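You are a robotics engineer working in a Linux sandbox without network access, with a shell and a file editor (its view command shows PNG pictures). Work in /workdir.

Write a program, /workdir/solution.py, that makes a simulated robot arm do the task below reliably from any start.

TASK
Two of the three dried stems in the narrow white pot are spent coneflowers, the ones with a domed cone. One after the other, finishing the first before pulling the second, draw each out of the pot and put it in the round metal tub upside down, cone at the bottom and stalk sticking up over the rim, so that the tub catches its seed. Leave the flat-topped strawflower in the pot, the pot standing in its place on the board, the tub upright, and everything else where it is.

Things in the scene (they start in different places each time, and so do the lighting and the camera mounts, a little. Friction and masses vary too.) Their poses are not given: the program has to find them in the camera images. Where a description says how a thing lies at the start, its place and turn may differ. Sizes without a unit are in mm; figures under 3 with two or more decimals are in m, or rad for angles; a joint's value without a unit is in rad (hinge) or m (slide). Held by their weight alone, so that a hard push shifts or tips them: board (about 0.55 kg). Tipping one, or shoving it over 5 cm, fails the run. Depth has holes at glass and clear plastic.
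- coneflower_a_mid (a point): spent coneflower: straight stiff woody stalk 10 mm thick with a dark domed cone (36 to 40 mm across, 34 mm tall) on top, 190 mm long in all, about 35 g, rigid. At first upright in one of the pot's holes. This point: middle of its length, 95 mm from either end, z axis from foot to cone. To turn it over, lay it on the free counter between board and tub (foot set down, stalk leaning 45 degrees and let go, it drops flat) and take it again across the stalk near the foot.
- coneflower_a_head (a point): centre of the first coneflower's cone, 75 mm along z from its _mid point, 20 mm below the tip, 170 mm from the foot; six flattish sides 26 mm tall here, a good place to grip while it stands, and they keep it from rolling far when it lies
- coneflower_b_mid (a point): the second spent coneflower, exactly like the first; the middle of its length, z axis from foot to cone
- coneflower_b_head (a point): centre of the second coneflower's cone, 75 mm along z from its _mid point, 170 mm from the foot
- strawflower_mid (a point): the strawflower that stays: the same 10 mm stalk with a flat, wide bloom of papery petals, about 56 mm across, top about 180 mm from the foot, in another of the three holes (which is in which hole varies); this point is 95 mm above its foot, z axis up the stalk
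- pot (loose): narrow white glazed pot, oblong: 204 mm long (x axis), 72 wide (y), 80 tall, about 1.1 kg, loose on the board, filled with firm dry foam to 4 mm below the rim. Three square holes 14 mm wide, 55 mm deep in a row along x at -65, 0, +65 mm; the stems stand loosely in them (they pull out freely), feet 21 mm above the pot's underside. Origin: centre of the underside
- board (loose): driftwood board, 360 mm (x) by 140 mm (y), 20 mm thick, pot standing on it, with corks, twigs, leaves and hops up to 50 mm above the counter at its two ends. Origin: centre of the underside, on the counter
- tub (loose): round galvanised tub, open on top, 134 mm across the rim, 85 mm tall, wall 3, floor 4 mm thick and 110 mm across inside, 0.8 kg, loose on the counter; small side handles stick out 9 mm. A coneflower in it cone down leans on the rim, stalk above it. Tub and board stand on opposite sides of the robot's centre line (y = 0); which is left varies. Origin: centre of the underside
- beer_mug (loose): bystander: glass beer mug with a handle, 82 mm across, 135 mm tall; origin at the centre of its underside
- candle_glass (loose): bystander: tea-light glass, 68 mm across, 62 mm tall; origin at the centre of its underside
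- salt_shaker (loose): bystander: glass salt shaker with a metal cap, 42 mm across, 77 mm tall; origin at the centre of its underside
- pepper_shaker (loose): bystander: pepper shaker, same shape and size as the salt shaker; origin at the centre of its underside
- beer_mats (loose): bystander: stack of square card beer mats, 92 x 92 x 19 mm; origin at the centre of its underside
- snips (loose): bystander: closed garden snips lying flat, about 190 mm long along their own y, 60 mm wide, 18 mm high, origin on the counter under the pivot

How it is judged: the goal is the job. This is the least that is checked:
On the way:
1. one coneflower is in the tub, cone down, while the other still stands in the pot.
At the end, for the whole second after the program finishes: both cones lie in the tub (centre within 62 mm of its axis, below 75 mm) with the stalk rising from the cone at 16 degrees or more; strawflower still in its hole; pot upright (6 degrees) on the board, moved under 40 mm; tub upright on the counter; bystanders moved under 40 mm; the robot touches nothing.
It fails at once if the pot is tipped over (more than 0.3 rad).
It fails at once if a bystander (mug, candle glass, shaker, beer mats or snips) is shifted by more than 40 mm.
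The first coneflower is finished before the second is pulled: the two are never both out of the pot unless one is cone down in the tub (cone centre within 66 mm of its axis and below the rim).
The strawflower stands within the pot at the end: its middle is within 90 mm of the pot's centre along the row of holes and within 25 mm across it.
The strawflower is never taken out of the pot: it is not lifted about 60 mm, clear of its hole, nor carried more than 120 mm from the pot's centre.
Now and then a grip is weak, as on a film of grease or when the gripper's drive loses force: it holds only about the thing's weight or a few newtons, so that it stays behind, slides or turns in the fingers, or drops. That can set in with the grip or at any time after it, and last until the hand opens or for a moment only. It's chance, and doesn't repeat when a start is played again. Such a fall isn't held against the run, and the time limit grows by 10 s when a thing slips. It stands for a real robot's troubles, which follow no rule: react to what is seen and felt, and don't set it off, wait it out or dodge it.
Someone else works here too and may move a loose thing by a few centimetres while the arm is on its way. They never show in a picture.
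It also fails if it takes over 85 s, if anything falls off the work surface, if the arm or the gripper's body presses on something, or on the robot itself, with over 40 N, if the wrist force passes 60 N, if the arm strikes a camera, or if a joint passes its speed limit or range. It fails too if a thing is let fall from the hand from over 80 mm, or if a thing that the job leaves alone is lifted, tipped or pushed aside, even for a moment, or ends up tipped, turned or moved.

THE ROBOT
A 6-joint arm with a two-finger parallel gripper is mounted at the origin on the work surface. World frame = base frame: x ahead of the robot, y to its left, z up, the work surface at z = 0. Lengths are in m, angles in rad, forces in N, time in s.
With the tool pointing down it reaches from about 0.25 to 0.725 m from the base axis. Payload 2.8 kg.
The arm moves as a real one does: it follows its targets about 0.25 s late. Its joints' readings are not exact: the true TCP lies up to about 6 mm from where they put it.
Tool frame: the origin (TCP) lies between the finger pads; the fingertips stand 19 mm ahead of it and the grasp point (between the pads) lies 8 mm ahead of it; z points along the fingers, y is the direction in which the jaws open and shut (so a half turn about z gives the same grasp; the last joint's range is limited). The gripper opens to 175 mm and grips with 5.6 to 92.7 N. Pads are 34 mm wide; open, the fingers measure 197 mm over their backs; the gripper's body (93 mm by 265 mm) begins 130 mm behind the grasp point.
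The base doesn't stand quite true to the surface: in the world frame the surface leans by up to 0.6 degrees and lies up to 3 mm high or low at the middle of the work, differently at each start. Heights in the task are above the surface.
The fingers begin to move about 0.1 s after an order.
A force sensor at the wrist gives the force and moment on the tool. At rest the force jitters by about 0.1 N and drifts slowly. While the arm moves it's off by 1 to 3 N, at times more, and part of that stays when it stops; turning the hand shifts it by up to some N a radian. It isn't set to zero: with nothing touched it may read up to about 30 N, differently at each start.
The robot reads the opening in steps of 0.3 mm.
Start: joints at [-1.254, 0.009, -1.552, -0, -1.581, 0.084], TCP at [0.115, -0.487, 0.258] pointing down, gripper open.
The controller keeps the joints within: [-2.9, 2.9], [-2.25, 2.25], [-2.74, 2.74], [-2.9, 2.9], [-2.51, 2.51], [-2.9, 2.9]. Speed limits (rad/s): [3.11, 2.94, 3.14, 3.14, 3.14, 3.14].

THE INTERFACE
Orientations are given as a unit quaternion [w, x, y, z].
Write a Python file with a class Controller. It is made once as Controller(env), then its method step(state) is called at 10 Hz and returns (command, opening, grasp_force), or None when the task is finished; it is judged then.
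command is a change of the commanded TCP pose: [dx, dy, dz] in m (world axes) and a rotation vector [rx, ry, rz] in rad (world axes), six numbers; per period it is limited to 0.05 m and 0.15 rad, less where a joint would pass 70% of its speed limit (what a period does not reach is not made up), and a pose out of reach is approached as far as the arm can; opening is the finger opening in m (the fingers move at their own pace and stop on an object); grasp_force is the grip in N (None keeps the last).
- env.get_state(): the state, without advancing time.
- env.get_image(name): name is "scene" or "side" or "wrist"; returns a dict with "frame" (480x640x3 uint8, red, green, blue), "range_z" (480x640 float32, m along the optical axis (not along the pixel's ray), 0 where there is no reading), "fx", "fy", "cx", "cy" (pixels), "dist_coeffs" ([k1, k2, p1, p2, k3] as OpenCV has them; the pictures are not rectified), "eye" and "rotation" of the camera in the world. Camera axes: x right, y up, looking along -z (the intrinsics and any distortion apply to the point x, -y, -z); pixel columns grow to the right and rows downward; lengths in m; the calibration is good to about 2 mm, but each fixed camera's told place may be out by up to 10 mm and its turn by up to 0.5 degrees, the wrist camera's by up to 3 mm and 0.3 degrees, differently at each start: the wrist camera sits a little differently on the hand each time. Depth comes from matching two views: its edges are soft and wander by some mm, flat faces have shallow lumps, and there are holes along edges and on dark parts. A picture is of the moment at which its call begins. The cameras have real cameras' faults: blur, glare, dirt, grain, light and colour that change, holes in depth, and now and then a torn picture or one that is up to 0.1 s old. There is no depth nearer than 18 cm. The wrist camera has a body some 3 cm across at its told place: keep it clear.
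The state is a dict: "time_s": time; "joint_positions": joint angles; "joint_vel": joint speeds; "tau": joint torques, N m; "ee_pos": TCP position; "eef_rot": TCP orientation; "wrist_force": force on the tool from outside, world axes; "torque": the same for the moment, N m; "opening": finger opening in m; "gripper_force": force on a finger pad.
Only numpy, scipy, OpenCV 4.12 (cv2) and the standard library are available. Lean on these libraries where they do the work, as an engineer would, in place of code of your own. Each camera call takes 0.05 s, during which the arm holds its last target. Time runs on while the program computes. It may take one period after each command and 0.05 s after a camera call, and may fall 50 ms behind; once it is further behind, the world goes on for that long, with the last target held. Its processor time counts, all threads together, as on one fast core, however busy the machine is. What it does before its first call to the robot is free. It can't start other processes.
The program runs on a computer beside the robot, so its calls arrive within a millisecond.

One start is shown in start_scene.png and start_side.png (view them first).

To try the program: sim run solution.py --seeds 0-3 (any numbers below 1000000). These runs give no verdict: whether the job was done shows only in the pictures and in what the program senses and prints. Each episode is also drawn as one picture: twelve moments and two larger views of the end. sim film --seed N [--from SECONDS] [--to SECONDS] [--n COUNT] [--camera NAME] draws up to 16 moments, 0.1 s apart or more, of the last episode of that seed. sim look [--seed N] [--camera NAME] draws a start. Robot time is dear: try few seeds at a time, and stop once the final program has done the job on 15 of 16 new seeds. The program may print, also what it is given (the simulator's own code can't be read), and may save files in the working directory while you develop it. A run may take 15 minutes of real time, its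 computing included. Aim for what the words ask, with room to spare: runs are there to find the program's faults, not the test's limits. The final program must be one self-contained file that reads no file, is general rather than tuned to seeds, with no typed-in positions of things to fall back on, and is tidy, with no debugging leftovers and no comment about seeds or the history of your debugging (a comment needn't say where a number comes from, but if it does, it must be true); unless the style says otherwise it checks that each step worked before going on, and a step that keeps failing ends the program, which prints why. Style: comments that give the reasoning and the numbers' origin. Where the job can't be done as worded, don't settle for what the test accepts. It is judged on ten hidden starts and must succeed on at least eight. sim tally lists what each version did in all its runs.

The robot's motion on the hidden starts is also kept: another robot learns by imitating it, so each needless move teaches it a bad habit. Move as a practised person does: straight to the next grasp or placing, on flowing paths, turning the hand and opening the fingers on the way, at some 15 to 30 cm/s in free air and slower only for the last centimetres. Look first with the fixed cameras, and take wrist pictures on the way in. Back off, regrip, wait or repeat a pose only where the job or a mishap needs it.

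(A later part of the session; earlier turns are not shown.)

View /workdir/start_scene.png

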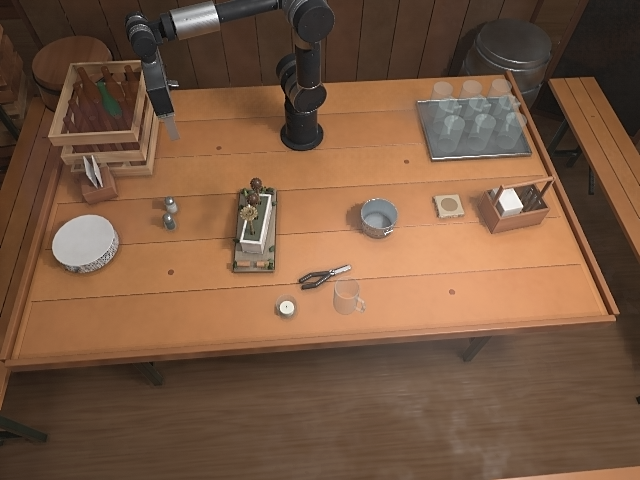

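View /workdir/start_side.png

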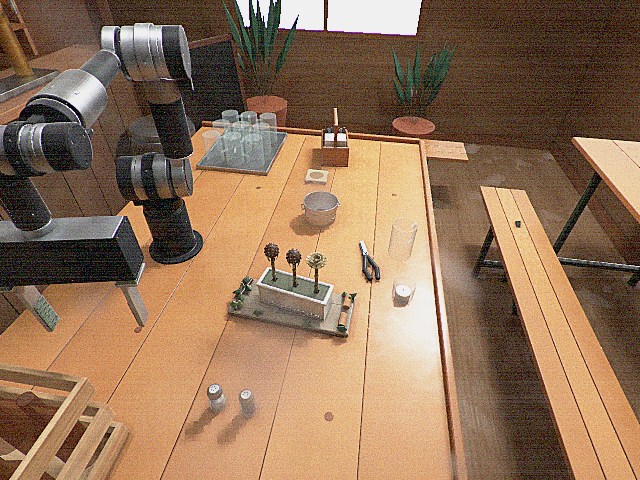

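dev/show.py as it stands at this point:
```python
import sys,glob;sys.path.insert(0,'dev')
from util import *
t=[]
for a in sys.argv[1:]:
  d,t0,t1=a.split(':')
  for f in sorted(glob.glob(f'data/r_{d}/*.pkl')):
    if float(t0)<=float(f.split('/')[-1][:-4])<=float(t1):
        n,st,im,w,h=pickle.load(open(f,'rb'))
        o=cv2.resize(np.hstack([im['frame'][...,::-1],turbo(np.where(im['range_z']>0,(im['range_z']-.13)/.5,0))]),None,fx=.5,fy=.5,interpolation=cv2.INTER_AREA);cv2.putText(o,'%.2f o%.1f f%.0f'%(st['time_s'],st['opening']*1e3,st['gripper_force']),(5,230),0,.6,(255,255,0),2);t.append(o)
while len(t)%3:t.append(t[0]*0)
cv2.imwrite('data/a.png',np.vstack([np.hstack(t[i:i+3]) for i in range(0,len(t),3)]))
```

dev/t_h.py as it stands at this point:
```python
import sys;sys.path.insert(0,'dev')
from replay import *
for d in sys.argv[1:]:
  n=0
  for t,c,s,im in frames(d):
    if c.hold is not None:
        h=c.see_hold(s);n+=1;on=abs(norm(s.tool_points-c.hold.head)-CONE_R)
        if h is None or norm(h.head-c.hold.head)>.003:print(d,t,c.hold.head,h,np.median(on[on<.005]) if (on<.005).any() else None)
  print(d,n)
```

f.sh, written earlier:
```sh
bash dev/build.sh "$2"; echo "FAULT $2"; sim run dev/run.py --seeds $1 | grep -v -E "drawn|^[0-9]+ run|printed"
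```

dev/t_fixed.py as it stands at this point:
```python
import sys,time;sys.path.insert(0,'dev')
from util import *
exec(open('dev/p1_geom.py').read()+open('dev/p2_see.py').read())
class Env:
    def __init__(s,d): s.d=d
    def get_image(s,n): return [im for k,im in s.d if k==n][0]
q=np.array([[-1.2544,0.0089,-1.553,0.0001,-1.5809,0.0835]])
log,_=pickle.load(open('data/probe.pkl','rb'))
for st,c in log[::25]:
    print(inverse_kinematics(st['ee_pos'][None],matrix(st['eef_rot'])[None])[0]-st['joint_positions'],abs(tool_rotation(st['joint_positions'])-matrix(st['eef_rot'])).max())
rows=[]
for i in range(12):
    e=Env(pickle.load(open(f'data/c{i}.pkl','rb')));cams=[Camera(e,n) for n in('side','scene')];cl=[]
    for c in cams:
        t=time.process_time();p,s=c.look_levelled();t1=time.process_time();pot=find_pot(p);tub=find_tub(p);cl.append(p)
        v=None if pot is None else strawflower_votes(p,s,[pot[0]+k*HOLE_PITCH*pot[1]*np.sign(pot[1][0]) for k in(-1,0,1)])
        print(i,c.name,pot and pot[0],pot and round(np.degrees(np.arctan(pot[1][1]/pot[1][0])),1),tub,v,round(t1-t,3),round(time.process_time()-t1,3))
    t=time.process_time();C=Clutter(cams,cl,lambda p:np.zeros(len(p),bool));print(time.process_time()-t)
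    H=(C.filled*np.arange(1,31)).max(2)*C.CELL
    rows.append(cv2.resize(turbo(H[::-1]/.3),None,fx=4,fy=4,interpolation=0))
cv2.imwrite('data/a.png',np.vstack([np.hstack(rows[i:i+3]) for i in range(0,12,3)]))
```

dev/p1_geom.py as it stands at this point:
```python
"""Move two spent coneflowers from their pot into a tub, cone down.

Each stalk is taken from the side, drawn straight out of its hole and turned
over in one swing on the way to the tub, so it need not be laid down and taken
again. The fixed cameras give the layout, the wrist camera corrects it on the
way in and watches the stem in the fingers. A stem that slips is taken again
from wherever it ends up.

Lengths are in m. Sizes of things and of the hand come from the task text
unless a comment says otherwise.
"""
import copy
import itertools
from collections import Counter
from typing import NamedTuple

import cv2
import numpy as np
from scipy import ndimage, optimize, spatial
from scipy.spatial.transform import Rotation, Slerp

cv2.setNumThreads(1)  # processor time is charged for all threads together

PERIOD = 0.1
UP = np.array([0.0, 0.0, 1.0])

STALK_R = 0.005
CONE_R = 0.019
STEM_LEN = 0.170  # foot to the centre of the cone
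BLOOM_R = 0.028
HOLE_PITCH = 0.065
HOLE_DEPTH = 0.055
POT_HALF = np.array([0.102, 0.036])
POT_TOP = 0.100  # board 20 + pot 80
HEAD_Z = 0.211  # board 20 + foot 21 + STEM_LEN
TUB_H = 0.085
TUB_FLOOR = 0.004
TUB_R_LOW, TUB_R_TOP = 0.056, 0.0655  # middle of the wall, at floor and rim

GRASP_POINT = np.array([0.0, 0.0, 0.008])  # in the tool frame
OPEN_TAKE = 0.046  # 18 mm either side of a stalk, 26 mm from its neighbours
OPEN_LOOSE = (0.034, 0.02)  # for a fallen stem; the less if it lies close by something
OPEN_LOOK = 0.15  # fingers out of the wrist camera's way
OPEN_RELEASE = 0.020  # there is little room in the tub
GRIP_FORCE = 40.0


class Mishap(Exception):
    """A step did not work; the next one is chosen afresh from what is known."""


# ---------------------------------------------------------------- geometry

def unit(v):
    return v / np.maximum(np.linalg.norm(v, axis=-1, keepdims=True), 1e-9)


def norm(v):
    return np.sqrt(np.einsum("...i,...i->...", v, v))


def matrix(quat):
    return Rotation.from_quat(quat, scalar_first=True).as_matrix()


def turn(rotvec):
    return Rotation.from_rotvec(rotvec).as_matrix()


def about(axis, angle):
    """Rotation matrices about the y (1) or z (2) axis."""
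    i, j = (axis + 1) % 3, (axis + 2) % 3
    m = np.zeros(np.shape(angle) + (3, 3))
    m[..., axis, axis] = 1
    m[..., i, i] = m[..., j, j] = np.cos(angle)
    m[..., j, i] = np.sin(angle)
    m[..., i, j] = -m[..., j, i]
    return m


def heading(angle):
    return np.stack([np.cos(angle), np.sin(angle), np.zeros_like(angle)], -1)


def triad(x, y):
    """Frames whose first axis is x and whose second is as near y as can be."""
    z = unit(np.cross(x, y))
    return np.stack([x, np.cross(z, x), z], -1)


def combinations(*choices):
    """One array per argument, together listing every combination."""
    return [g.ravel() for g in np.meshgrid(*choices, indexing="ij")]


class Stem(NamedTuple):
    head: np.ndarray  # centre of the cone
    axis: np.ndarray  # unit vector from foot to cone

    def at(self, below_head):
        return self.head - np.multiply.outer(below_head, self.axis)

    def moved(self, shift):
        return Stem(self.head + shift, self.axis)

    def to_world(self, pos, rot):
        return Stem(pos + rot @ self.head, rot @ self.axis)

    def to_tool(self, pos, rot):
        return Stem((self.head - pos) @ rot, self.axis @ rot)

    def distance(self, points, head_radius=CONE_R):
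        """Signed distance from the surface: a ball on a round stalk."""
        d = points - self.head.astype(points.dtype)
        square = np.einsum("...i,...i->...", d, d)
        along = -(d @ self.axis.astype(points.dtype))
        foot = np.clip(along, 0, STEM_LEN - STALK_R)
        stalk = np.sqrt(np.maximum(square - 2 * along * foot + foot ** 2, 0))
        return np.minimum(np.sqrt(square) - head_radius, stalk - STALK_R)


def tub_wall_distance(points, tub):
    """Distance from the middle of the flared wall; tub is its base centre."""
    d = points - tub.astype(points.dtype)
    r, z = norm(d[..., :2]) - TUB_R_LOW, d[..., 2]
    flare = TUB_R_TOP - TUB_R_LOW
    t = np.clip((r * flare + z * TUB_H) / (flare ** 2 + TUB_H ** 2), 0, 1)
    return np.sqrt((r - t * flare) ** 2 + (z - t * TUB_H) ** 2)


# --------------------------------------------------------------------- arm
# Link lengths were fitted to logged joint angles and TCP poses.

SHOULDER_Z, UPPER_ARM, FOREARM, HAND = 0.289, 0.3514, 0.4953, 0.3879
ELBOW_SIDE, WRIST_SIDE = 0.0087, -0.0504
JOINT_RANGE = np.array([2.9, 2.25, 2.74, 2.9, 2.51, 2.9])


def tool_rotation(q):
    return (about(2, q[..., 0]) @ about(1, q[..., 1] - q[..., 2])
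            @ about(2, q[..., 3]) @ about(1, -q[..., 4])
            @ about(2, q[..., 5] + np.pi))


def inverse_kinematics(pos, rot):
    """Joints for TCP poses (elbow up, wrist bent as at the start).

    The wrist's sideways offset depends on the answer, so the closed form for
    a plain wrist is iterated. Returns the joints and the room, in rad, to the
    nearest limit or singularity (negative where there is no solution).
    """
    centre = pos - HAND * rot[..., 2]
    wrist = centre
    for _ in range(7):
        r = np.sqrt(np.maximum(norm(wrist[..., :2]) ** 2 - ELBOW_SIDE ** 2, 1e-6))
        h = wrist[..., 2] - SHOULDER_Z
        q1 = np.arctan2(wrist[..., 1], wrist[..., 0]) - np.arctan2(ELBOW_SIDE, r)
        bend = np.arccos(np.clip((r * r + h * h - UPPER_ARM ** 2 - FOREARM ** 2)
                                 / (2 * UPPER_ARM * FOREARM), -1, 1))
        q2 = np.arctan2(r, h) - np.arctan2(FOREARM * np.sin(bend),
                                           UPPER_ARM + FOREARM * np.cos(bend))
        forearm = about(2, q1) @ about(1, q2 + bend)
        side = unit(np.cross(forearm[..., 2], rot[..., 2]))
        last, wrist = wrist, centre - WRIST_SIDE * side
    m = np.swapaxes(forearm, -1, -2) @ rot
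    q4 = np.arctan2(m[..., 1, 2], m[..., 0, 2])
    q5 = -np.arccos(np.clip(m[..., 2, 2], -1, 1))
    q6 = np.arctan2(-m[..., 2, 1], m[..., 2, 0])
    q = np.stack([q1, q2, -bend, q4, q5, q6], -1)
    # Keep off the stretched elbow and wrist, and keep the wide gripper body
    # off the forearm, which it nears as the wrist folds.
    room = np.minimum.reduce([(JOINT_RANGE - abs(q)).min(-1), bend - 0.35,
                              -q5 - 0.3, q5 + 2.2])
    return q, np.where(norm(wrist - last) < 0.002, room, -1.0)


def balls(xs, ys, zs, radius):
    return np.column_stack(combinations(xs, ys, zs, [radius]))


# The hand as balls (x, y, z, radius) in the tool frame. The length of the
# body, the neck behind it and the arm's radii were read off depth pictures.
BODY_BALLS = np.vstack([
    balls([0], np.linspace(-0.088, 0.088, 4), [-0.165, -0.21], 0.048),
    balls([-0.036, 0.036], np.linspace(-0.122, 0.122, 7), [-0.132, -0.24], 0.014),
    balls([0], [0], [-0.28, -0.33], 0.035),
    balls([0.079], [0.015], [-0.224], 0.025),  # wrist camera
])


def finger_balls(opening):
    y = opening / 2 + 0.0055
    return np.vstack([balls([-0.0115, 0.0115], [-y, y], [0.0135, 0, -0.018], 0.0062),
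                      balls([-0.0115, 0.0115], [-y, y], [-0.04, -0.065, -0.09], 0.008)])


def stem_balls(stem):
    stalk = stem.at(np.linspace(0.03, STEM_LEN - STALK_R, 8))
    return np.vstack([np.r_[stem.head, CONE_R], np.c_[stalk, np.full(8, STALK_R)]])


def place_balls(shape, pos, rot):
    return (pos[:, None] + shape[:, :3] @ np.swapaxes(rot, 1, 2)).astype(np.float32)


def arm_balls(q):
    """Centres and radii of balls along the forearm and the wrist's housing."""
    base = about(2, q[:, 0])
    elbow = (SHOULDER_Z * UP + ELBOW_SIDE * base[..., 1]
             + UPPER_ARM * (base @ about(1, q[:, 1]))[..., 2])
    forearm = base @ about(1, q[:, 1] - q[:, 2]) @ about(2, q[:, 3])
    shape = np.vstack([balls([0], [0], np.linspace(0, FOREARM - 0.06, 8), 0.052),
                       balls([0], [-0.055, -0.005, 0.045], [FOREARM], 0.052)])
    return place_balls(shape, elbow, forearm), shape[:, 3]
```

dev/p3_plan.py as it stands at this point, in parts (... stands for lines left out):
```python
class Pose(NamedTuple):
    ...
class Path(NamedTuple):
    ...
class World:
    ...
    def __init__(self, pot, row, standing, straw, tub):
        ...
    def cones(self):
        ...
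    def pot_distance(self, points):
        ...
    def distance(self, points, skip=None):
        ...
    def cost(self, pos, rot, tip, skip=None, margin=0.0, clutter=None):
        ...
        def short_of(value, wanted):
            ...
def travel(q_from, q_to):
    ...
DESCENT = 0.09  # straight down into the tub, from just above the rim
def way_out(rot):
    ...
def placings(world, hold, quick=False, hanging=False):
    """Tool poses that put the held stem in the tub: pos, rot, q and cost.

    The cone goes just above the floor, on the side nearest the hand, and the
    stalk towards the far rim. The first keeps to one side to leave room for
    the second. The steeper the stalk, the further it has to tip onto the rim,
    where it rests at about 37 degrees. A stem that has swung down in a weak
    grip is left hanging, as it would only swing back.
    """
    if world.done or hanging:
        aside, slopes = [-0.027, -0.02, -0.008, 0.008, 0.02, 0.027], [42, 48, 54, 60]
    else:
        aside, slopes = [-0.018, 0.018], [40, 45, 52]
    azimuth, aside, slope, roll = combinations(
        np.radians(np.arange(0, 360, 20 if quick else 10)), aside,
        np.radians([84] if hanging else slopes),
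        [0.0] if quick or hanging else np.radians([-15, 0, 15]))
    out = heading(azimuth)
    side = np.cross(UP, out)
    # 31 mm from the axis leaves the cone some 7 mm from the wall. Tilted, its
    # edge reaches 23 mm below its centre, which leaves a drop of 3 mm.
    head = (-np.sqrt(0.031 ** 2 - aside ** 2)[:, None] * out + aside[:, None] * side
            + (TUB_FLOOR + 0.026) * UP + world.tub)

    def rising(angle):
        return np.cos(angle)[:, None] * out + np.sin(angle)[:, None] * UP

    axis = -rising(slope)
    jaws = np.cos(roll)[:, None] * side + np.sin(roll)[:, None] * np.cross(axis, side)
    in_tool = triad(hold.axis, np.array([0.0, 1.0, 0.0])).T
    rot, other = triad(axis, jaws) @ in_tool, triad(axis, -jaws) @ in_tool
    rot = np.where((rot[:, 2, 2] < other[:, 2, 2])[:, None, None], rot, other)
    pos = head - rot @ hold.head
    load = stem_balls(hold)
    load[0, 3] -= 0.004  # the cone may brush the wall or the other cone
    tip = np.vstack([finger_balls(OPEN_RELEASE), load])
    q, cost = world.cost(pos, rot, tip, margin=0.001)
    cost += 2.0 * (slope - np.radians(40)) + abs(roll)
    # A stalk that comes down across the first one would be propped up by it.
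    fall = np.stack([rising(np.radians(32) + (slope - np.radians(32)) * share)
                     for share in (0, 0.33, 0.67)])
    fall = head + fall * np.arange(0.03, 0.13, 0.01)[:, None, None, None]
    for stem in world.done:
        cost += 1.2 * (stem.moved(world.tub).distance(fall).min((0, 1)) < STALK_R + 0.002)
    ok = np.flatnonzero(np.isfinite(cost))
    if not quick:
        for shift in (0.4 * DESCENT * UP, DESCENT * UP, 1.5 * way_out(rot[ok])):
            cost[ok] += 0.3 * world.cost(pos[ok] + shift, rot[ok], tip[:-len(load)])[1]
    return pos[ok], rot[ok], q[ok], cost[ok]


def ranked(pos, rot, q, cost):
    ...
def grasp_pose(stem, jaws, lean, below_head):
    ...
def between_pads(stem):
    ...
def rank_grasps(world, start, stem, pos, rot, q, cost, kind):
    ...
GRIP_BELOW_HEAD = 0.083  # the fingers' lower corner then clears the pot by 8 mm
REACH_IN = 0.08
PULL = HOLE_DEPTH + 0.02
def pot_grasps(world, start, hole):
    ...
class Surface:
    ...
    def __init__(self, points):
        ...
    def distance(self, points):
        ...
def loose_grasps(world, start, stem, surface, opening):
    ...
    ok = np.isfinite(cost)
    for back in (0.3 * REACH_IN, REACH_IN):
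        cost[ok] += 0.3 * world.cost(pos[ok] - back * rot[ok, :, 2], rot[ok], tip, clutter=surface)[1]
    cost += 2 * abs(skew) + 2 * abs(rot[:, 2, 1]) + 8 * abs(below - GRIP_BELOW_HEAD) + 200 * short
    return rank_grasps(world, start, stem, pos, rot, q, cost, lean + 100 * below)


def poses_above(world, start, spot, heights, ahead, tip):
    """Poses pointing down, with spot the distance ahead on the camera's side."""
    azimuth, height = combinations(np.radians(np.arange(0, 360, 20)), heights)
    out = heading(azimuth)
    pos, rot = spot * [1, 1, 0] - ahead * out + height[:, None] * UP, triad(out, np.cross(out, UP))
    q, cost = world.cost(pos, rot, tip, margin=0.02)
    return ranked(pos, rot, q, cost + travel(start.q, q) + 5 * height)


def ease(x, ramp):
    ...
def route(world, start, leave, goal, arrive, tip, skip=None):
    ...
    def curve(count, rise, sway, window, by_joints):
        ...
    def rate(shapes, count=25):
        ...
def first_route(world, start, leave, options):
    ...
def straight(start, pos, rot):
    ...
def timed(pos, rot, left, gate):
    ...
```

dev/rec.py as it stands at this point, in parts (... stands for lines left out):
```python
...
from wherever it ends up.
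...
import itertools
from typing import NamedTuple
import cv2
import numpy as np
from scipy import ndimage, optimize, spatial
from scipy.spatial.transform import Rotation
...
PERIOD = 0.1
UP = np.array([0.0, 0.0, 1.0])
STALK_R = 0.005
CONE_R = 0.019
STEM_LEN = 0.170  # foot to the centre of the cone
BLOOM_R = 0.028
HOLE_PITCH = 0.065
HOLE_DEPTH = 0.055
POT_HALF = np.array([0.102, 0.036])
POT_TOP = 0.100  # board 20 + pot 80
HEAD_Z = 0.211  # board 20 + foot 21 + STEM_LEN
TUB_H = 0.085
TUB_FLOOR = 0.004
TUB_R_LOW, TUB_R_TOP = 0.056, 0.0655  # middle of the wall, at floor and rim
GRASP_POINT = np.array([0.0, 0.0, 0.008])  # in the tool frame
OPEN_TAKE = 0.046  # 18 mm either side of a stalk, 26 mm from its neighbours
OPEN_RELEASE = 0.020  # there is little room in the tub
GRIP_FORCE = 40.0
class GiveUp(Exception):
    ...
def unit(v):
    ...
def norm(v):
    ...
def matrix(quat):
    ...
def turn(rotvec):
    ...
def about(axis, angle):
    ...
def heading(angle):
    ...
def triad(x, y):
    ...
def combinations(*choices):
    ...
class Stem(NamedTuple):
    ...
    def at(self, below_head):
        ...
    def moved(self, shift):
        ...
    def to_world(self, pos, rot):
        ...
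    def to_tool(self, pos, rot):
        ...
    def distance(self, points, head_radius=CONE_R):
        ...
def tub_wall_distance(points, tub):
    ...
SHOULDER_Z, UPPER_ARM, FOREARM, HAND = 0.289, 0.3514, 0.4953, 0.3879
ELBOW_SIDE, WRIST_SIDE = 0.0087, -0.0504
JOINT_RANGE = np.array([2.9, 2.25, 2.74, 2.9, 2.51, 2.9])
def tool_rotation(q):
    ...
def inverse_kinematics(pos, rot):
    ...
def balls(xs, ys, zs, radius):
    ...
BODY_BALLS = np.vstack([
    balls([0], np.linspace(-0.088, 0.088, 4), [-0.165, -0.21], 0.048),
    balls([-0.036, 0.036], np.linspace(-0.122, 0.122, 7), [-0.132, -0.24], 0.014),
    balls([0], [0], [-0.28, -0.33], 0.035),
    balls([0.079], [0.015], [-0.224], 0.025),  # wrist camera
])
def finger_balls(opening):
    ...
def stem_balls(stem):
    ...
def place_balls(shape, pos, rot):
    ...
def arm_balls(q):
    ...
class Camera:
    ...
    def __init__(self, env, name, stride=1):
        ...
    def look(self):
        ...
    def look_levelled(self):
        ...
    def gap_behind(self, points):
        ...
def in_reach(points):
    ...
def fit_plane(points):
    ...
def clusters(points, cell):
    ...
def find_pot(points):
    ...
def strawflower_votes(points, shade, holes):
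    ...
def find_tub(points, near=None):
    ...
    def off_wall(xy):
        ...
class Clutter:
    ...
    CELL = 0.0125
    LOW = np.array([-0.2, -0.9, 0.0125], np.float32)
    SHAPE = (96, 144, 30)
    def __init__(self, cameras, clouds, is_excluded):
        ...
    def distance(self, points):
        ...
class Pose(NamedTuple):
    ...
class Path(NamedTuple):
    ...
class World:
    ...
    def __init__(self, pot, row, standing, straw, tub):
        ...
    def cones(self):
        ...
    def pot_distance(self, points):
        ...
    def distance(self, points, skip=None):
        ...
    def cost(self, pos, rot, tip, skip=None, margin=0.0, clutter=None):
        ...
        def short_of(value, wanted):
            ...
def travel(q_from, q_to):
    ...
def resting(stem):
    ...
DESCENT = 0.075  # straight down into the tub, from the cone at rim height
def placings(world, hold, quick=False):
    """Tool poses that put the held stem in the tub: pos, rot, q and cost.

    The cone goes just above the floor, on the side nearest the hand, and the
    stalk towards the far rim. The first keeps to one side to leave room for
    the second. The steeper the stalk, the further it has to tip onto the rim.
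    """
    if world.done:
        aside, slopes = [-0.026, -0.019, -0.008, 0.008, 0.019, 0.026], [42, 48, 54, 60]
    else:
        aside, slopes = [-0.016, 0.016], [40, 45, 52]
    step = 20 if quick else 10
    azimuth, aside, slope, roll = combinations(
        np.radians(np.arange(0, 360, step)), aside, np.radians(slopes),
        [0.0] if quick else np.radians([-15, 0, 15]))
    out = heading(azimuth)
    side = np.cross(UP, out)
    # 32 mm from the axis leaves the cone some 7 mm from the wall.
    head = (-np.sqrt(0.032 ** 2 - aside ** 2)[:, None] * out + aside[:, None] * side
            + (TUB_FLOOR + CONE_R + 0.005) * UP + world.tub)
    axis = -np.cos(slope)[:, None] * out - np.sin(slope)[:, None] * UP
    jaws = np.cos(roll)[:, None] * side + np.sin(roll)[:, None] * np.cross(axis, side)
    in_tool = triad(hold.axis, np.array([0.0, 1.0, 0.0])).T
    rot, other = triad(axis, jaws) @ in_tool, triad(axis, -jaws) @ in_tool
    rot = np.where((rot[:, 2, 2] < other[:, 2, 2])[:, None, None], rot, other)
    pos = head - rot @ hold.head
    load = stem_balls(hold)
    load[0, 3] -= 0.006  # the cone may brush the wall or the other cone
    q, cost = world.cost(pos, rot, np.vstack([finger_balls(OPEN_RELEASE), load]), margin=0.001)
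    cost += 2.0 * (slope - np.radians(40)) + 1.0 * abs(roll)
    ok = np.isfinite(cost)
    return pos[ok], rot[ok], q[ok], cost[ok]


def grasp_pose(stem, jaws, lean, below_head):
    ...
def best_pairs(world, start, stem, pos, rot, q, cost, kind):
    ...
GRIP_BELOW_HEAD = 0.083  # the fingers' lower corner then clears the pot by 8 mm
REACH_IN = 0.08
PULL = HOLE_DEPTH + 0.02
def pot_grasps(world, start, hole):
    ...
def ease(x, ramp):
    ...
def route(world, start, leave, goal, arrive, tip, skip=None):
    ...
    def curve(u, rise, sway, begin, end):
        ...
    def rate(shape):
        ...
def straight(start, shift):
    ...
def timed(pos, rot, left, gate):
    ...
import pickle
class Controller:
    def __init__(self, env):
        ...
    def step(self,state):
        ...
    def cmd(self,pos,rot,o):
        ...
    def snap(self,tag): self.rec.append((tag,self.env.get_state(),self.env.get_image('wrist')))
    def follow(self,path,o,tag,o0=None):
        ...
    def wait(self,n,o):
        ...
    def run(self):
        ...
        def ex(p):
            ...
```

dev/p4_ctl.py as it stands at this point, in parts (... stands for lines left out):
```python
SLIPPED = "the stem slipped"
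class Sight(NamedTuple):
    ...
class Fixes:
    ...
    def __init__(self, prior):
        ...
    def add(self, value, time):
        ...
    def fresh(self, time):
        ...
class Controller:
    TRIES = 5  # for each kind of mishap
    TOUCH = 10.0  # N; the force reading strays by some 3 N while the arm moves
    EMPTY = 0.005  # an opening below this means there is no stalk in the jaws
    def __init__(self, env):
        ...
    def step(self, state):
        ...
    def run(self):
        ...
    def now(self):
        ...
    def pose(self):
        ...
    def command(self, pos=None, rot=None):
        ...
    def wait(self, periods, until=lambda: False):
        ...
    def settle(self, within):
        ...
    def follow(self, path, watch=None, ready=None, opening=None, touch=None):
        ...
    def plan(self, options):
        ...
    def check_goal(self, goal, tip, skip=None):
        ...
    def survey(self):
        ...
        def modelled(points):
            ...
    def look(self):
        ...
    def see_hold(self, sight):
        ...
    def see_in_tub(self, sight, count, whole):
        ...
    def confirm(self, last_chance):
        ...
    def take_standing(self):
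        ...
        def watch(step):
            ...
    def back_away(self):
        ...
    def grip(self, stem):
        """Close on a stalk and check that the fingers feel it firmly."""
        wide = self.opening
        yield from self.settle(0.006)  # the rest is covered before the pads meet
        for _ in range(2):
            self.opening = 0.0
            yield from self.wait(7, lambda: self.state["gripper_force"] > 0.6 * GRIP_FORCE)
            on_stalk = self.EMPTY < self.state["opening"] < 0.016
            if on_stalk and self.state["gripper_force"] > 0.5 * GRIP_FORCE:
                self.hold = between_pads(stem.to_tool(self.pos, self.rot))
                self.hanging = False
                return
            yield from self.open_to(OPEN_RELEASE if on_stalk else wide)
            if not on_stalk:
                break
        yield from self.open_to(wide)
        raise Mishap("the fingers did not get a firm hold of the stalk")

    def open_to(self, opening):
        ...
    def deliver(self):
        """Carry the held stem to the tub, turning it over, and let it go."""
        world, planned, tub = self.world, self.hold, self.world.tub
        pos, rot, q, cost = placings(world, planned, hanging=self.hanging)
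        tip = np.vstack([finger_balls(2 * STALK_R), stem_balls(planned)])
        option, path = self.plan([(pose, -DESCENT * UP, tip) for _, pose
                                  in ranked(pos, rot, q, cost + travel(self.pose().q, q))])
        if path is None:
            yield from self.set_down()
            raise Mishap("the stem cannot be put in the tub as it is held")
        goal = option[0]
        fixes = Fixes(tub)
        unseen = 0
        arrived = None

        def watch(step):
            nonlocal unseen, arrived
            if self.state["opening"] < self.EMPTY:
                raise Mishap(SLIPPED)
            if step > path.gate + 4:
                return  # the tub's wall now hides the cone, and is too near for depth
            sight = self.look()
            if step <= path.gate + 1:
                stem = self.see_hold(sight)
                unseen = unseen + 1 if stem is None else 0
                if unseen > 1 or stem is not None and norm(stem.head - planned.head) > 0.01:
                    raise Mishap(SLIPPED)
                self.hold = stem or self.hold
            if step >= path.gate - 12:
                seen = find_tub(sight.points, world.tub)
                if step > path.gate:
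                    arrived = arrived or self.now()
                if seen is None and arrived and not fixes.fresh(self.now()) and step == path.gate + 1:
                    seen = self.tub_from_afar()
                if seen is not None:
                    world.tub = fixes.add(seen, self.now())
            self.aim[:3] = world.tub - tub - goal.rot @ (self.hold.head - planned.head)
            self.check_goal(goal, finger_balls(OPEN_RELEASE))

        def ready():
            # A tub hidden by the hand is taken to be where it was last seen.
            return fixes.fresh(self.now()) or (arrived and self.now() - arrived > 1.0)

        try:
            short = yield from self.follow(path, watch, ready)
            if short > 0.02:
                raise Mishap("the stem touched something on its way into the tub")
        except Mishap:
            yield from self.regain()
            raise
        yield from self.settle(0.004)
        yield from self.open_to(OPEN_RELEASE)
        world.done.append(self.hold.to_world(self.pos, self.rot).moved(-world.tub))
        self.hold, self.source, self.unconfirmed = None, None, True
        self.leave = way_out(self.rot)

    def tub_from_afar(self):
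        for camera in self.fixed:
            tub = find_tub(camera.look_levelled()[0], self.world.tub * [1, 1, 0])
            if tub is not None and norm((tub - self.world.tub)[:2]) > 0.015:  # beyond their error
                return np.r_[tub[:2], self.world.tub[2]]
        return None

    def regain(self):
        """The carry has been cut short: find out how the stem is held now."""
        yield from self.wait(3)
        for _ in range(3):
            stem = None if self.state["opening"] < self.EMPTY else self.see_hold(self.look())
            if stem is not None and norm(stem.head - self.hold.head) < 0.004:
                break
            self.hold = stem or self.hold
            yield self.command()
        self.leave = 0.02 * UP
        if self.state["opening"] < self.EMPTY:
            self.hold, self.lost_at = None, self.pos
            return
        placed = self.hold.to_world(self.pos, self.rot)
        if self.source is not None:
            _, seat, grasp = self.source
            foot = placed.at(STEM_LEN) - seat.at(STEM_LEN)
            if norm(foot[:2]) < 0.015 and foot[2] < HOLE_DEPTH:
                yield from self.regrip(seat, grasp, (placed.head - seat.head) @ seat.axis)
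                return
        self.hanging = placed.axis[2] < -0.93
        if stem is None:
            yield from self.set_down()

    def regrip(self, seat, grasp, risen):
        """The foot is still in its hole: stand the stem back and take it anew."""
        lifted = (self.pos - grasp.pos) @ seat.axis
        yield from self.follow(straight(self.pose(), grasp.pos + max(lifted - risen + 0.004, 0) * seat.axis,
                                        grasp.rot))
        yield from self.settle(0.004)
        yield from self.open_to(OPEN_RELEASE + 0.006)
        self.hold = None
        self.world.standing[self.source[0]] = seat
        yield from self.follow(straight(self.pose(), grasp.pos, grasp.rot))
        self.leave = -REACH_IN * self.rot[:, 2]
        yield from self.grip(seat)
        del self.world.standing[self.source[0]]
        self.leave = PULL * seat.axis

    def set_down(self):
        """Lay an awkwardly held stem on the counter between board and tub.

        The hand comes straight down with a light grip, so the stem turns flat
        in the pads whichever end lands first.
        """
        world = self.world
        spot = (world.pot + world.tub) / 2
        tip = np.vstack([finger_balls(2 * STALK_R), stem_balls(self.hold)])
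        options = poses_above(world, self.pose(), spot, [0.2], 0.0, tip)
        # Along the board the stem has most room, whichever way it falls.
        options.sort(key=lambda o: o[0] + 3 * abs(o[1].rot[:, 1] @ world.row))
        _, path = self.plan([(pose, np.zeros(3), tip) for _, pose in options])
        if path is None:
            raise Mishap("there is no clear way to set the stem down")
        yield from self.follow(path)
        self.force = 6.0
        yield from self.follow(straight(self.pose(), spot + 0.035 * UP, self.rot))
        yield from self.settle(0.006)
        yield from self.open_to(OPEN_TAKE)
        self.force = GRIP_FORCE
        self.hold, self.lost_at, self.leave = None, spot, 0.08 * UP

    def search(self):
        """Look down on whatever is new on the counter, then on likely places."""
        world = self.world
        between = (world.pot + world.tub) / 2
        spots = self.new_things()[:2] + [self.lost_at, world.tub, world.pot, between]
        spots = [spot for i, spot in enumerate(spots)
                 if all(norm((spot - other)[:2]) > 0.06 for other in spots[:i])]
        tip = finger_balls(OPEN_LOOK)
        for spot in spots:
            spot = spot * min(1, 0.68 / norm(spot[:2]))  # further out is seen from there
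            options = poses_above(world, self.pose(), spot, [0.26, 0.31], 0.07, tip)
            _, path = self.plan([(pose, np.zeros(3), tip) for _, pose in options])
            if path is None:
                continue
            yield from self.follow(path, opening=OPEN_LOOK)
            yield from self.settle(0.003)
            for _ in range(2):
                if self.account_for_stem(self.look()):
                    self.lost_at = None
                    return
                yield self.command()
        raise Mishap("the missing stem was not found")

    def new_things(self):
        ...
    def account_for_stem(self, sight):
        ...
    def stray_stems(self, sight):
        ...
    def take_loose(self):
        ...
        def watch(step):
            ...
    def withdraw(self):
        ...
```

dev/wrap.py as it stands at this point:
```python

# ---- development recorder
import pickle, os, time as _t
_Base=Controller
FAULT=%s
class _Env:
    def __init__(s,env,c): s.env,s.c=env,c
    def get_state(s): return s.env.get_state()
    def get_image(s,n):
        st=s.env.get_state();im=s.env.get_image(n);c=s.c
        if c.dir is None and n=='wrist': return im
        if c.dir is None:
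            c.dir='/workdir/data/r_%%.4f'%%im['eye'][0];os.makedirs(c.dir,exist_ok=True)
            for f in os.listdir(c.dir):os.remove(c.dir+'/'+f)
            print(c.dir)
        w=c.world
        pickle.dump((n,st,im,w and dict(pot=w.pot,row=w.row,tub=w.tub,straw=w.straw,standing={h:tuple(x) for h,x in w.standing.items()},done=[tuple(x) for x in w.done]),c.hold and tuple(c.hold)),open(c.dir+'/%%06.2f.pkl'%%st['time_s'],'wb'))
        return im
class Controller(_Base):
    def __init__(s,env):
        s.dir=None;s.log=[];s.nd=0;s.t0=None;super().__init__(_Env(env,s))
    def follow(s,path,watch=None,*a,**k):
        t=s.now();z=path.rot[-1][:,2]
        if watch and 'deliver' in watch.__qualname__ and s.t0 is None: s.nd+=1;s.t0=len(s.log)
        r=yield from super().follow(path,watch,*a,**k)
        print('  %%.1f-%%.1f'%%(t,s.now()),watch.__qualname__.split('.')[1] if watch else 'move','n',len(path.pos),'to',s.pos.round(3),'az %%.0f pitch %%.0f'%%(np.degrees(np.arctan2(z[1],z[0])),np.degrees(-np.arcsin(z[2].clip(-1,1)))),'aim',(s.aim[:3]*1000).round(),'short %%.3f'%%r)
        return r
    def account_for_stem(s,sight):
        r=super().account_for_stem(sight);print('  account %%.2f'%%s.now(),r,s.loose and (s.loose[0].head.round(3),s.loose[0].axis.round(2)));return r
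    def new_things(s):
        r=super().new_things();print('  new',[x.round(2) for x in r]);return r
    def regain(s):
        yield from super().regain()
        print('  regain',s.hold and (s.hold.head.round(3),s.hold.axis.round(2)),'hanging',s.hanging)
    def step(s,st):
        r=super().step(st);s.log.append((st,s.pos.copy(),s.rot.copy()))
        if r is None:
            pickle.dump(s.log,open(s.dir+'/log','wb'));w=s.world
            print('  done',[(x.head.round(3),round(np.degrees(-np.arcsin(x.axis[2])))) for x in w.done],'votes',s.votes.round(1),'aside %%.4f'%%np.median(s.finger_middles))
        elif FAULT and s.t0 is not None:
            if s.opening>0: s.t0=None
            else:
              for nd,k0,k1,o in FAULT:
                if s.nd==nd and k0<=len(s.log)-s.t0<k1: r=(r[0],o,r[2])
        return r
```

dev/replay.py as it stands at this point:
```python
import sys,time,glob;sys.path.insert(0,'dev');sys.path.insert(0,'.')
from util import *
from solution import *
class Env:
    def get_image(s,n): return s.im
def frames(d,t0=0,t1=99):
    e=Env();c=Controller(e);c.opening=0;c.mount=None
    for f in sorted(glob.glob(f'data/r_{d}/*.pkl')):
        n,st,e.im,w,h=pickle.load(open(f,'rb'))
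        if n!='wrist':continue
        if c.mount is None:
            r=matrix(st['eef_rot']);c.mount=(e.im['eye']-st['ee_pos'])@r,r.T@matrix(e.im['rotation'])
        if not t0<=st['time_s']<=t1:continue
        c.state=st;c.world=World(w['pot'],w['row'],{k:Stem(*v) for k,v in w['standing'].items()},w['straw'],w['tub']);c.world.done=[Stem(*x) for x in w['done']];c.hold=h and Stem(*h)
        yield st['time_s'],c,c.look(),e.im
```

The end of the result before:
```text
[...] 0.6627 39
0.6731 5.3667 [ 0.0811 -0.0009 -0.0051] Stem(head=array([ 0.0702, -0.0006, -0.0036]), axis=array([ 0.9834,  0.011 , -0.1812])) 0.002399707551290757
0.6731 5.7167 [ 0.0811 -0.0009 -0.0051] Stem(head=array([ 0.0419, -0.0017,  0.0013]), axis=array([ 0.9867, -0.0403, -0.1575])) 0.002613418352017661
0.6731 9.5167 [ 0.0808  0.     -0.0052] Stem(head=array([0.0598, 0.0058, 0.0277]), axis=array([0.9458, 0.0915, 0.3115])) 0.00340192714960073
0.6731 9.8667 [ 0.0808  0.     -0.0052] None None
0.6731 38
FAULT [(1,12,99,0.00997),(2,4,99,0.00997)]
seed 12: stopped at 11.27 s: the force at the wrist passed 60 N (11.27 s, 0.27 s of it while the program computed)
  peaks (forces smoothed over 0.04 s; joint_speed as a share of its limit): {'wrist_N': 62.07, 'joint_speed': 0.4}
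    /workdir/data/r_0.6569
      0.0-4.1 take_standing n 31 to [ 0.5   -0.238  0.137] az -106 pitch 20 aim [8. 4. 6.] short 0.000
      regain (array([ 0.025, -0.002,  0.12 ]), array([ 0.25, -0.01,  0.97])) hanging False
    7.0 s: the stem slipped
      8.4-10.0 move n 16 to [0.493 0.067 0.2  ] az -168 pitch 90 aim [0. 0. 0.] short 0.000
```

```bash
cd /workdir; sim film --seed 12 --from 5.8 --to 11.2 --n 16 --camera side; python3 dev/show.py 0.6569:5.8:9;  python3 dev/t_h.py 0.6569; ls -t pics | head -2
```

View /workdir/data/a.png

```text
picture: /workdir/pics/part_1_12.png
0.6569 6.2167 [ 0.078  -0.0003 -0.0197] Stem(head=array([ 0.0817, -0.0009,  0.0083]), axis=array([ 0.9998, -0.0046, -0.0169])) 0.0025491294525315997
0.6569 6.5667 [ 0.078  -0.0003 -0.0197] None None
0.6569 6.7167 [ 0.078  -0.0003 -0.0197] None None
0.6569 6.8667 [ 0.078  -0.0003 -0.0197] Stem(head=array([ 0.0246, -0.0022,  0.1196]), axis=array([ 0.2542, -0.0089,  0.9671])) None
0.6569 7.3167 [ 0.0246 -0.0017  0.1196] None None
0.6569 7.5667 [ 0.0246 -0.0017  0.1196] None None
0.6569 7.9167 [ 0.0246 -0.0017  0.1196] None None
0.6569 8.0667 [ 0.0246 -0.0017  0.1196] None None
0.6569 8.2167 [ 0.0246 -0.0017  0.1196] None None
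0.6569 15
part_1_12.png
film_27_12.png
```

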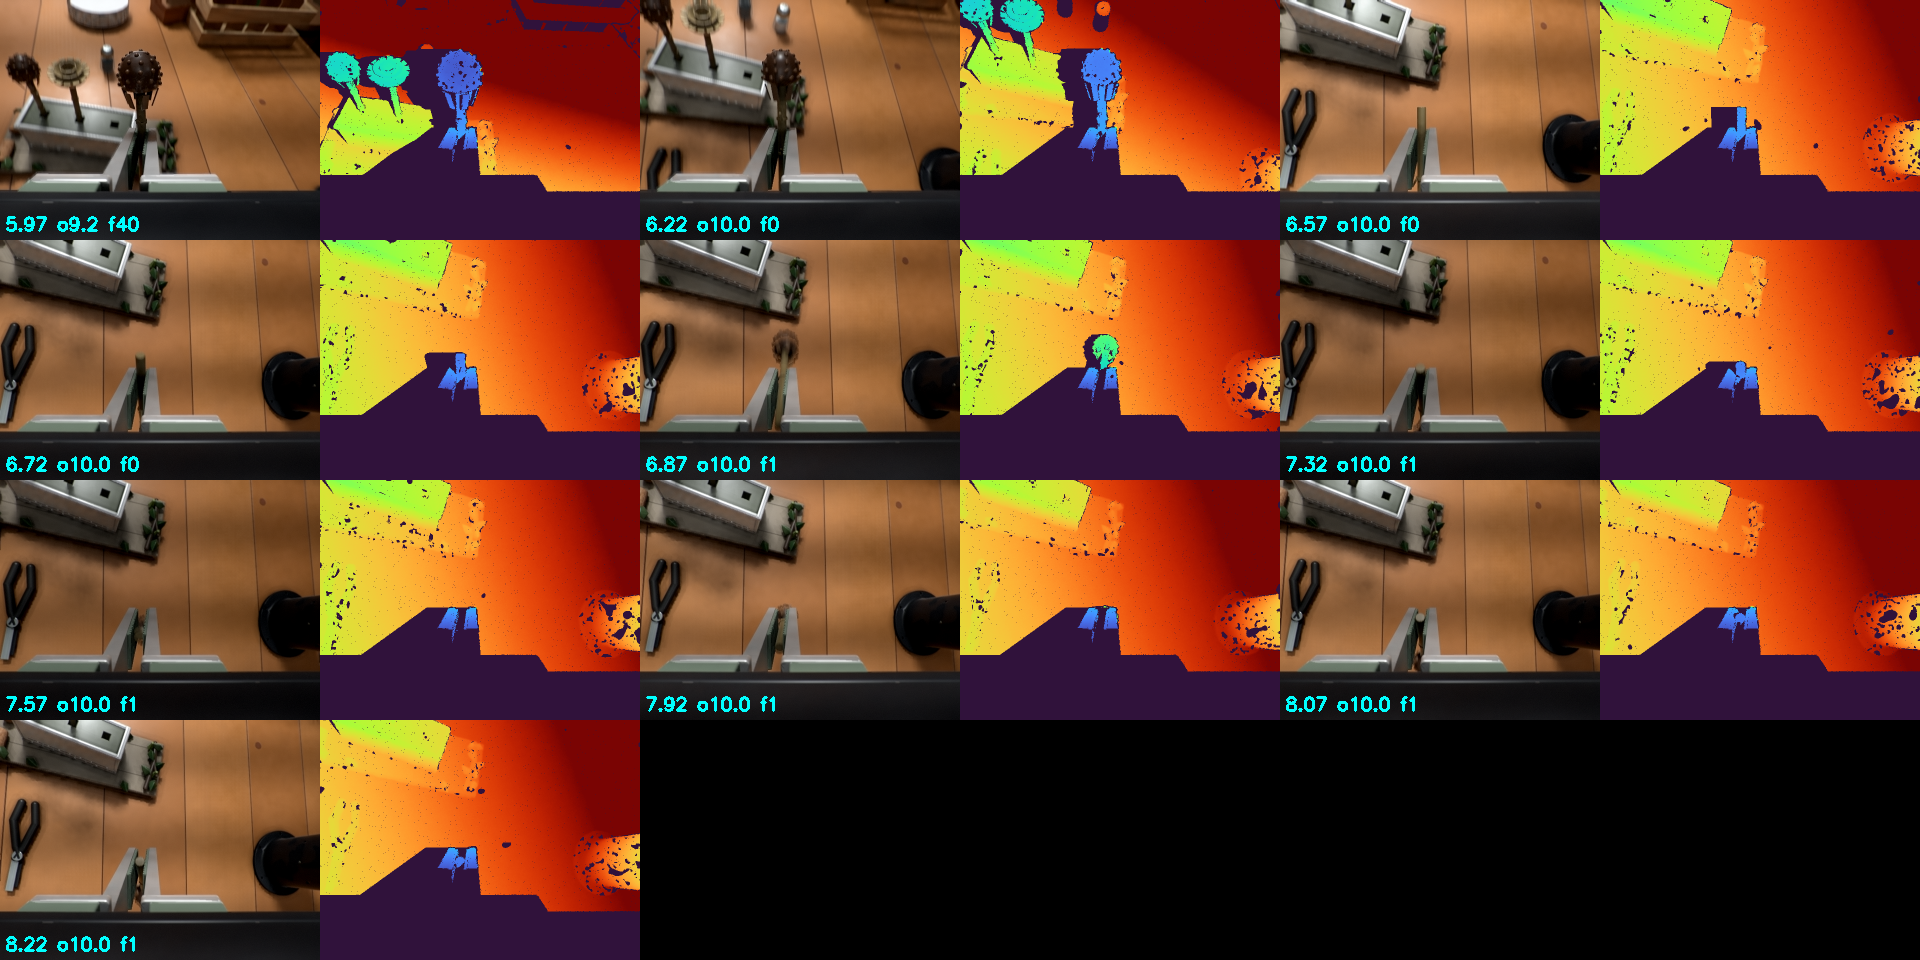

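```bash
cd /workdir; python3 - <<'E'
def rep(a,b):
    global s
    assert s.count(a)>=1,a
    s=s.replace(a,b)
s=open('dev/p1_geom.py').read()
rep("GRIP_FORCE = 40.0","GRIP_FORCE = 20.0  # N; ample for 35 g, yet a blocked stem gives way well under 60 N\nLIGHT_GRIP = 7.0  # for a stem that may land before it is expected to")
open('dev/p1_geom.py','w').write(s)
s=open('dev/p3_plan.py').read()
a=s.index('def poses_above');b=s.index('def ease(')
s=s[:a]+'''def poses_above(world, start, spot, heights, tip, ahead=0.0, tilts=(0.0,)):
    """Poses over a spot, which lies the distance ahead on the camera's side."""
    azimuth, height, tilt = combinations(np.radians(np.arange(0, 360, 20)), heights, tilts)
    out = heading(azimuth)
    pos = spot * [1, 1, 0] - ahead * out + height[:, None] * UP
    rot = triad(out, np.cross(out, UP)) @ about(1, tilt)
    q, cost = world.cost(pos, rot, tip, margin=0.02)
    return ranked(pos, rot, q, cost + travel(start.q, q) + 5 * height)


'''+s[b:]
rep('''    if world.done or hanging:
''','''    if hanging:
        aside, slopes = [-0.015, 0.0, 0.015], [86]
    elif world.done:
''')
rep("np.radians([84] if hanging else slopes),","np.radians(slopes),")
rep('''    head = (-np.sqrt(0.031 ** 2 - aside ** 2)[:, None] * out''','''    radius = 0.02 if hanging else 0.031
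    head = (-np.sqrt(radius ** 2 - aside ** 2)[:, None] * out''')
rep("grip is left hanging, as it would only swing back.","grip is left hanging, as it would only swing back, and kept nearer the middle.")
open('dev/p3_plan.py','w').write(s)
s=open('dev/p4_ctl.py').read()
rep("[0.26, 0.31], 0.07, tip)","[0.26, 0.31], tip, ahead=0.07)")
a=s.index('    def regain');b=s.index('    def regrip')
s=s[:a]+'''    def regain(self):
        """The carry has been cut short: find out how the stem is held now.

        It may be swinging, so only two pictures in a row that agree count.
        """
        yield from self.wait(2)
        stem, still = None, False
        for _ in range(8):
            yield self.command()
            if self.state["opening"] < self.EMPTY:
                self.hold, self.lost_at, self.leave = None, self.pos, 0.02 * UP
                return
            last, stem = stem, self.see_hold(self.look())
            still = last is not None and stem is not None and norm(stem.head - last.head) < 0.004
            if still:
                break
        self.leave = 0.03 * UP
        if not still:
            yield from self.set_down()
            return
        self.hold, placed = stem, stem.to_world(self.pos, self.rot)
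        self.hanging = placed.axis[2] < -0.93
        if self.hanging:
            self.force = LIGHT_GRIP
        if self.source is not None:
            _, seat, grasp = self.source
            foot = placed.at(STEM_LEN) - seat.at(STEM_LEN)
            if norm(foot[:2]) < 0.015 and foot[2] < HOLE_DEPTH:
                yield from self.regrip(seat, grasp, (placed.head - seat.head) @ seat.axis)

'''+s[b:]
a=s.index('    def set_down');b=s.index('    def search')
s=s[:a]+'''    def set_down(self):
        """Lay a stem that is held awkwardly, or out of sight, on the free counter.

        The hand is tilted and the grip light, so the stem turns or slides in
        the pads whichever end lands first and cannot jam against the gripper's
        body. The fingers open 50 mm up, which is the most it can fall.
        """
        world = self.world
        between = (world.pot + world.tub) / 2
        spot = between * min(1, 0.48 / norm(between))  # mid reach: easy to take again
        tip = finger_balls(2 * STALK_R)
        options = poses_above(world, self.pose(), spot, [0.055], tip, tilts=np.radians([-45, 45]))
        _, path = self.plan([(pose, -0.14 * UP, tip) for _, pose in options])
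        if path is None:
            raise Mishap("there is no clear way to set the stem down")
        self.force = LIGHT_GRIP
        yield from self.follow(path)
        yield from self.settle(0.006)
        yield from self.open_to(OPEN_TAKE)
        self.hold, self.lost_at, self.leave = None, spot, 0.08 * unit(UP - self.rot[:, 2])

'''+s[b:]
rep("            self.opening = 0.0\n","            self.opening, self.force = 0.0, GRIP_FORCE\n")
rep("norm(stem.head - planned.head) > 0.01:","norm(stem.head - planned.head) > play:")
rep("        unseen = 0\n","        play = 0.025 if self.hanging else 0.01  # how far the cone may stray in the hand\n        unseen = 0\n")
open('dev/p4_ctl.py','w').write(s)
s=open('dev/wrap.py').read()
rep("        if c.dir is None and n=='wrist': return im\n","        if c.dir is None and n=='wrist': c.first=(n,st,im,None,None);return im\n")
rep("            print(c.dir)\n","            print(c.dir);pickle.dump(c.first,open(c.dir+'/0.pkl','wb'))\n")
open('dev/wrap.py','w').write(s)
s=open('dev/replay.py').read()
rep("sorted(glob.glob(f'data/r_{d}/*.pkl'))","sorted(glob.glob(f'data/r_{d}/*.pkl'),key=lambda f:float(f.split('/')[-1][:-4]))")
rep("        if not t0<=","        if w is None or not t0<=")
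open('dev/replay.py','w').write(s)
E
rm -rf data/r_*; bash dev/f.sh 12 "[(1,12,99,0.00997)]";  bash dev/f.sh 13 "[(1,22,99,0.00997),(2,2,99,0.00997)]"
```

```text
FAULT [(1,12,99,0.00997)]
seed 12: ran (57.04 s, 0.34 s of it while the program computed)
  peaks (forces smoothed over 0.04 s; joint_speed as a share of its limit): {'wrist_N': 40.3, 'joint_speed': 0.4}
    /workdir/data/r_0.6569
      0.0-4.0 take_standing n 31 to [ 0.5   -0.238  0.136] az -106 pitch 20 aim [8. 4. 6.] short 0.000
      7.5-9.5 move n 19 to [0.476 0.064 0.055] az -100 pitch 45 aim [0. 0. 0.] short 0.000
      regain None hanging False
    10.1 s: the stem slipped
      new [array([0.49, 0.65, 0.07]), array([ 0.25, -0.8 ,  0.13])]
      10.2-13.3 move n 30 to [0.357 0.587 0.26 ] az 62 pitch 90 aim [0. 0. 0.] short 0.000
      account 13.46 False None
      account 13.61 False None
      13.8-18.9 move n 51 to [ 0.267 -0.625  0.26 ] az 167 pitch 90 aim [0. 0. 0.] short 0.000
      account 19.06 False None
      account 19.21 False None
      19.4-23.0 move n 36 to [0.511 0.125 0.26 ] az -162 pitch 90 aim [0. 0. 0.] short 0.000
      account 23.16 False None
      account 23.31 True (array([0.488, 0.102, 0.028]), array([ 0.03,  0.42, -0.91]))
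      23.3-27.3 take_loose n 36 to [0.482 0.053 0.153] az -95 pitch 25 aim [-2.  2. -6.] short 0.000
      30.6-32.8 move n 22 to [0.476 0.065 0.055] az -100 pitch 45 aim [0. 0. 0.] short 0.000
      regain None hanging False
    33.4 s: the stem slipped
      new []
      33.5-35.4 move n 18 to [ 0.463 -0.004  0.26 ] az -175 pitch 90 aim [0. 0. 0.] short 0.000
      account 35.63 True (array([0.497, 0.183, 0.026]), array([0.17, 0.98, 0.1 ]))
      35.6-37.9 take_loose n 18 to [0.486 0.123 0.032] az 80 pitch 84 aim [-1.  0.  0.] short 0.000
      38.3-41.5 deliver n 27 to [0.438 0.381 0.088] az -10 pitch 50 aim [-9.  0.  8.] short 0.000
      41.9-46.8 take_standing n 44 to [ 0.622 -0.273  0.138] az -86 pitch 19 aim [-1.  0. -1.] short 0.000
      47.2-51.7 deliver n 40 to [0.457 0.41  0.17 ] az 100 pitch 16 aim [ 6. -9. -4.] short 0.071
      regain (array([ 0.075, -0.   , -0.02 ]), array([ 0.93,  0.01, -0.36])) hanging False
    52.1 s: the stem touched something on its way into the tub
      52.3-53.8 deliver n 13 to [0.469 0.41  0.095] az 100 pitch 21 aim [16. -9.  0.] short 0.000
      54.5-55.6 move n 11 to [0.482 0.338 0.17 ] az 100 pitch 21 aim [0. 0. 0.] short 0.000
    Both coneflowers are in the tub, cone down.
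      done [(array([-0.021, -0.027,  0.028]), 40), (array([-0.01 ,  0.025,  0.023]), 63)] votes [ 0.  14.3 -2.1] aside -0.0004
FAULT [(1,22,99,0.00997),(2,2,99,0.00997)]
seed 13: ran (37.86 s, 0.26 s of it while the program computed)
  peaks (forces smoothed over 0.04 s; joint_speed as a share of its limit): {'wrist_N': 34.75, 'joint_speed': 0.5}; upsets: ['tub was moved 32 mm at 22.6 s']
    /workdir/data/r_0.6748
      0.0-3.8 take_standing n 30 to [ 0.556 -0.367  0.132] az -103 pitch 15 aim [10.  3.  2.] short 0.000
      8.6-10.7 move n 21 to [0.48  0.022 0.055] az 140 pitch 45 aim [0. 0. 0.] short 0.000
      regain None hanging False
    12.0 s: the stem slipped
      new [array([0.42, 0.05, 0.08]), array([ 0.55, -0.17,  0.03]), array([ 0.31, -0.17,  0.03])]
      12.1-14.3 move n 21 to [0.452 0.107 0.26 ] az -161 pitch 90 aim [0. 0. 0.] short 0.000
      account 14.61 False None
      account 14.76 True (array([0.489, 0.016, 0.027]), array([-0.22,  0.38, -0.9 ]))
      14.8-19.2 take_loose n 40 to [0.497 0.005 0.081] az -60 pitch 26 aim [-0.  4. -4.] short 0.000
      regain (array([0.094, 0.   , 0.043]), array([0.95, 0.01, 0.32])) hanging True
    20.7 s: the stem slipped
      20.8-24.2 deliver n 28 to [0.451 0.389 0.131] az 10 pitch 23 aim [-25. -27.  -3.] short 0.000
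      24.6-29.6 take_standing n 45 to [ 0.43  -0.335  0.131] az -103 pitch 10 aim [0. 0. 0.] short 0.000
      30.0-34.9 deliver n 40 to [0.484 0.395 0.098] az 110 pitch 38 aim [ 7. -9.  3.] short 0.000
      35.3-36.4 move n 11 to [0.504 0.341 0.186] az 110 pitch 38 aim [0. 0. 0.] short 0.000
    Both coneflowers are in the tub, cone down.
      done [(array([-0.024,  0.013,  0.023]), 64), (array([ 0.006, -0.028,  0.023]), 36)] votes [-1.4 11.6 -0.2] aside 0.0016
```

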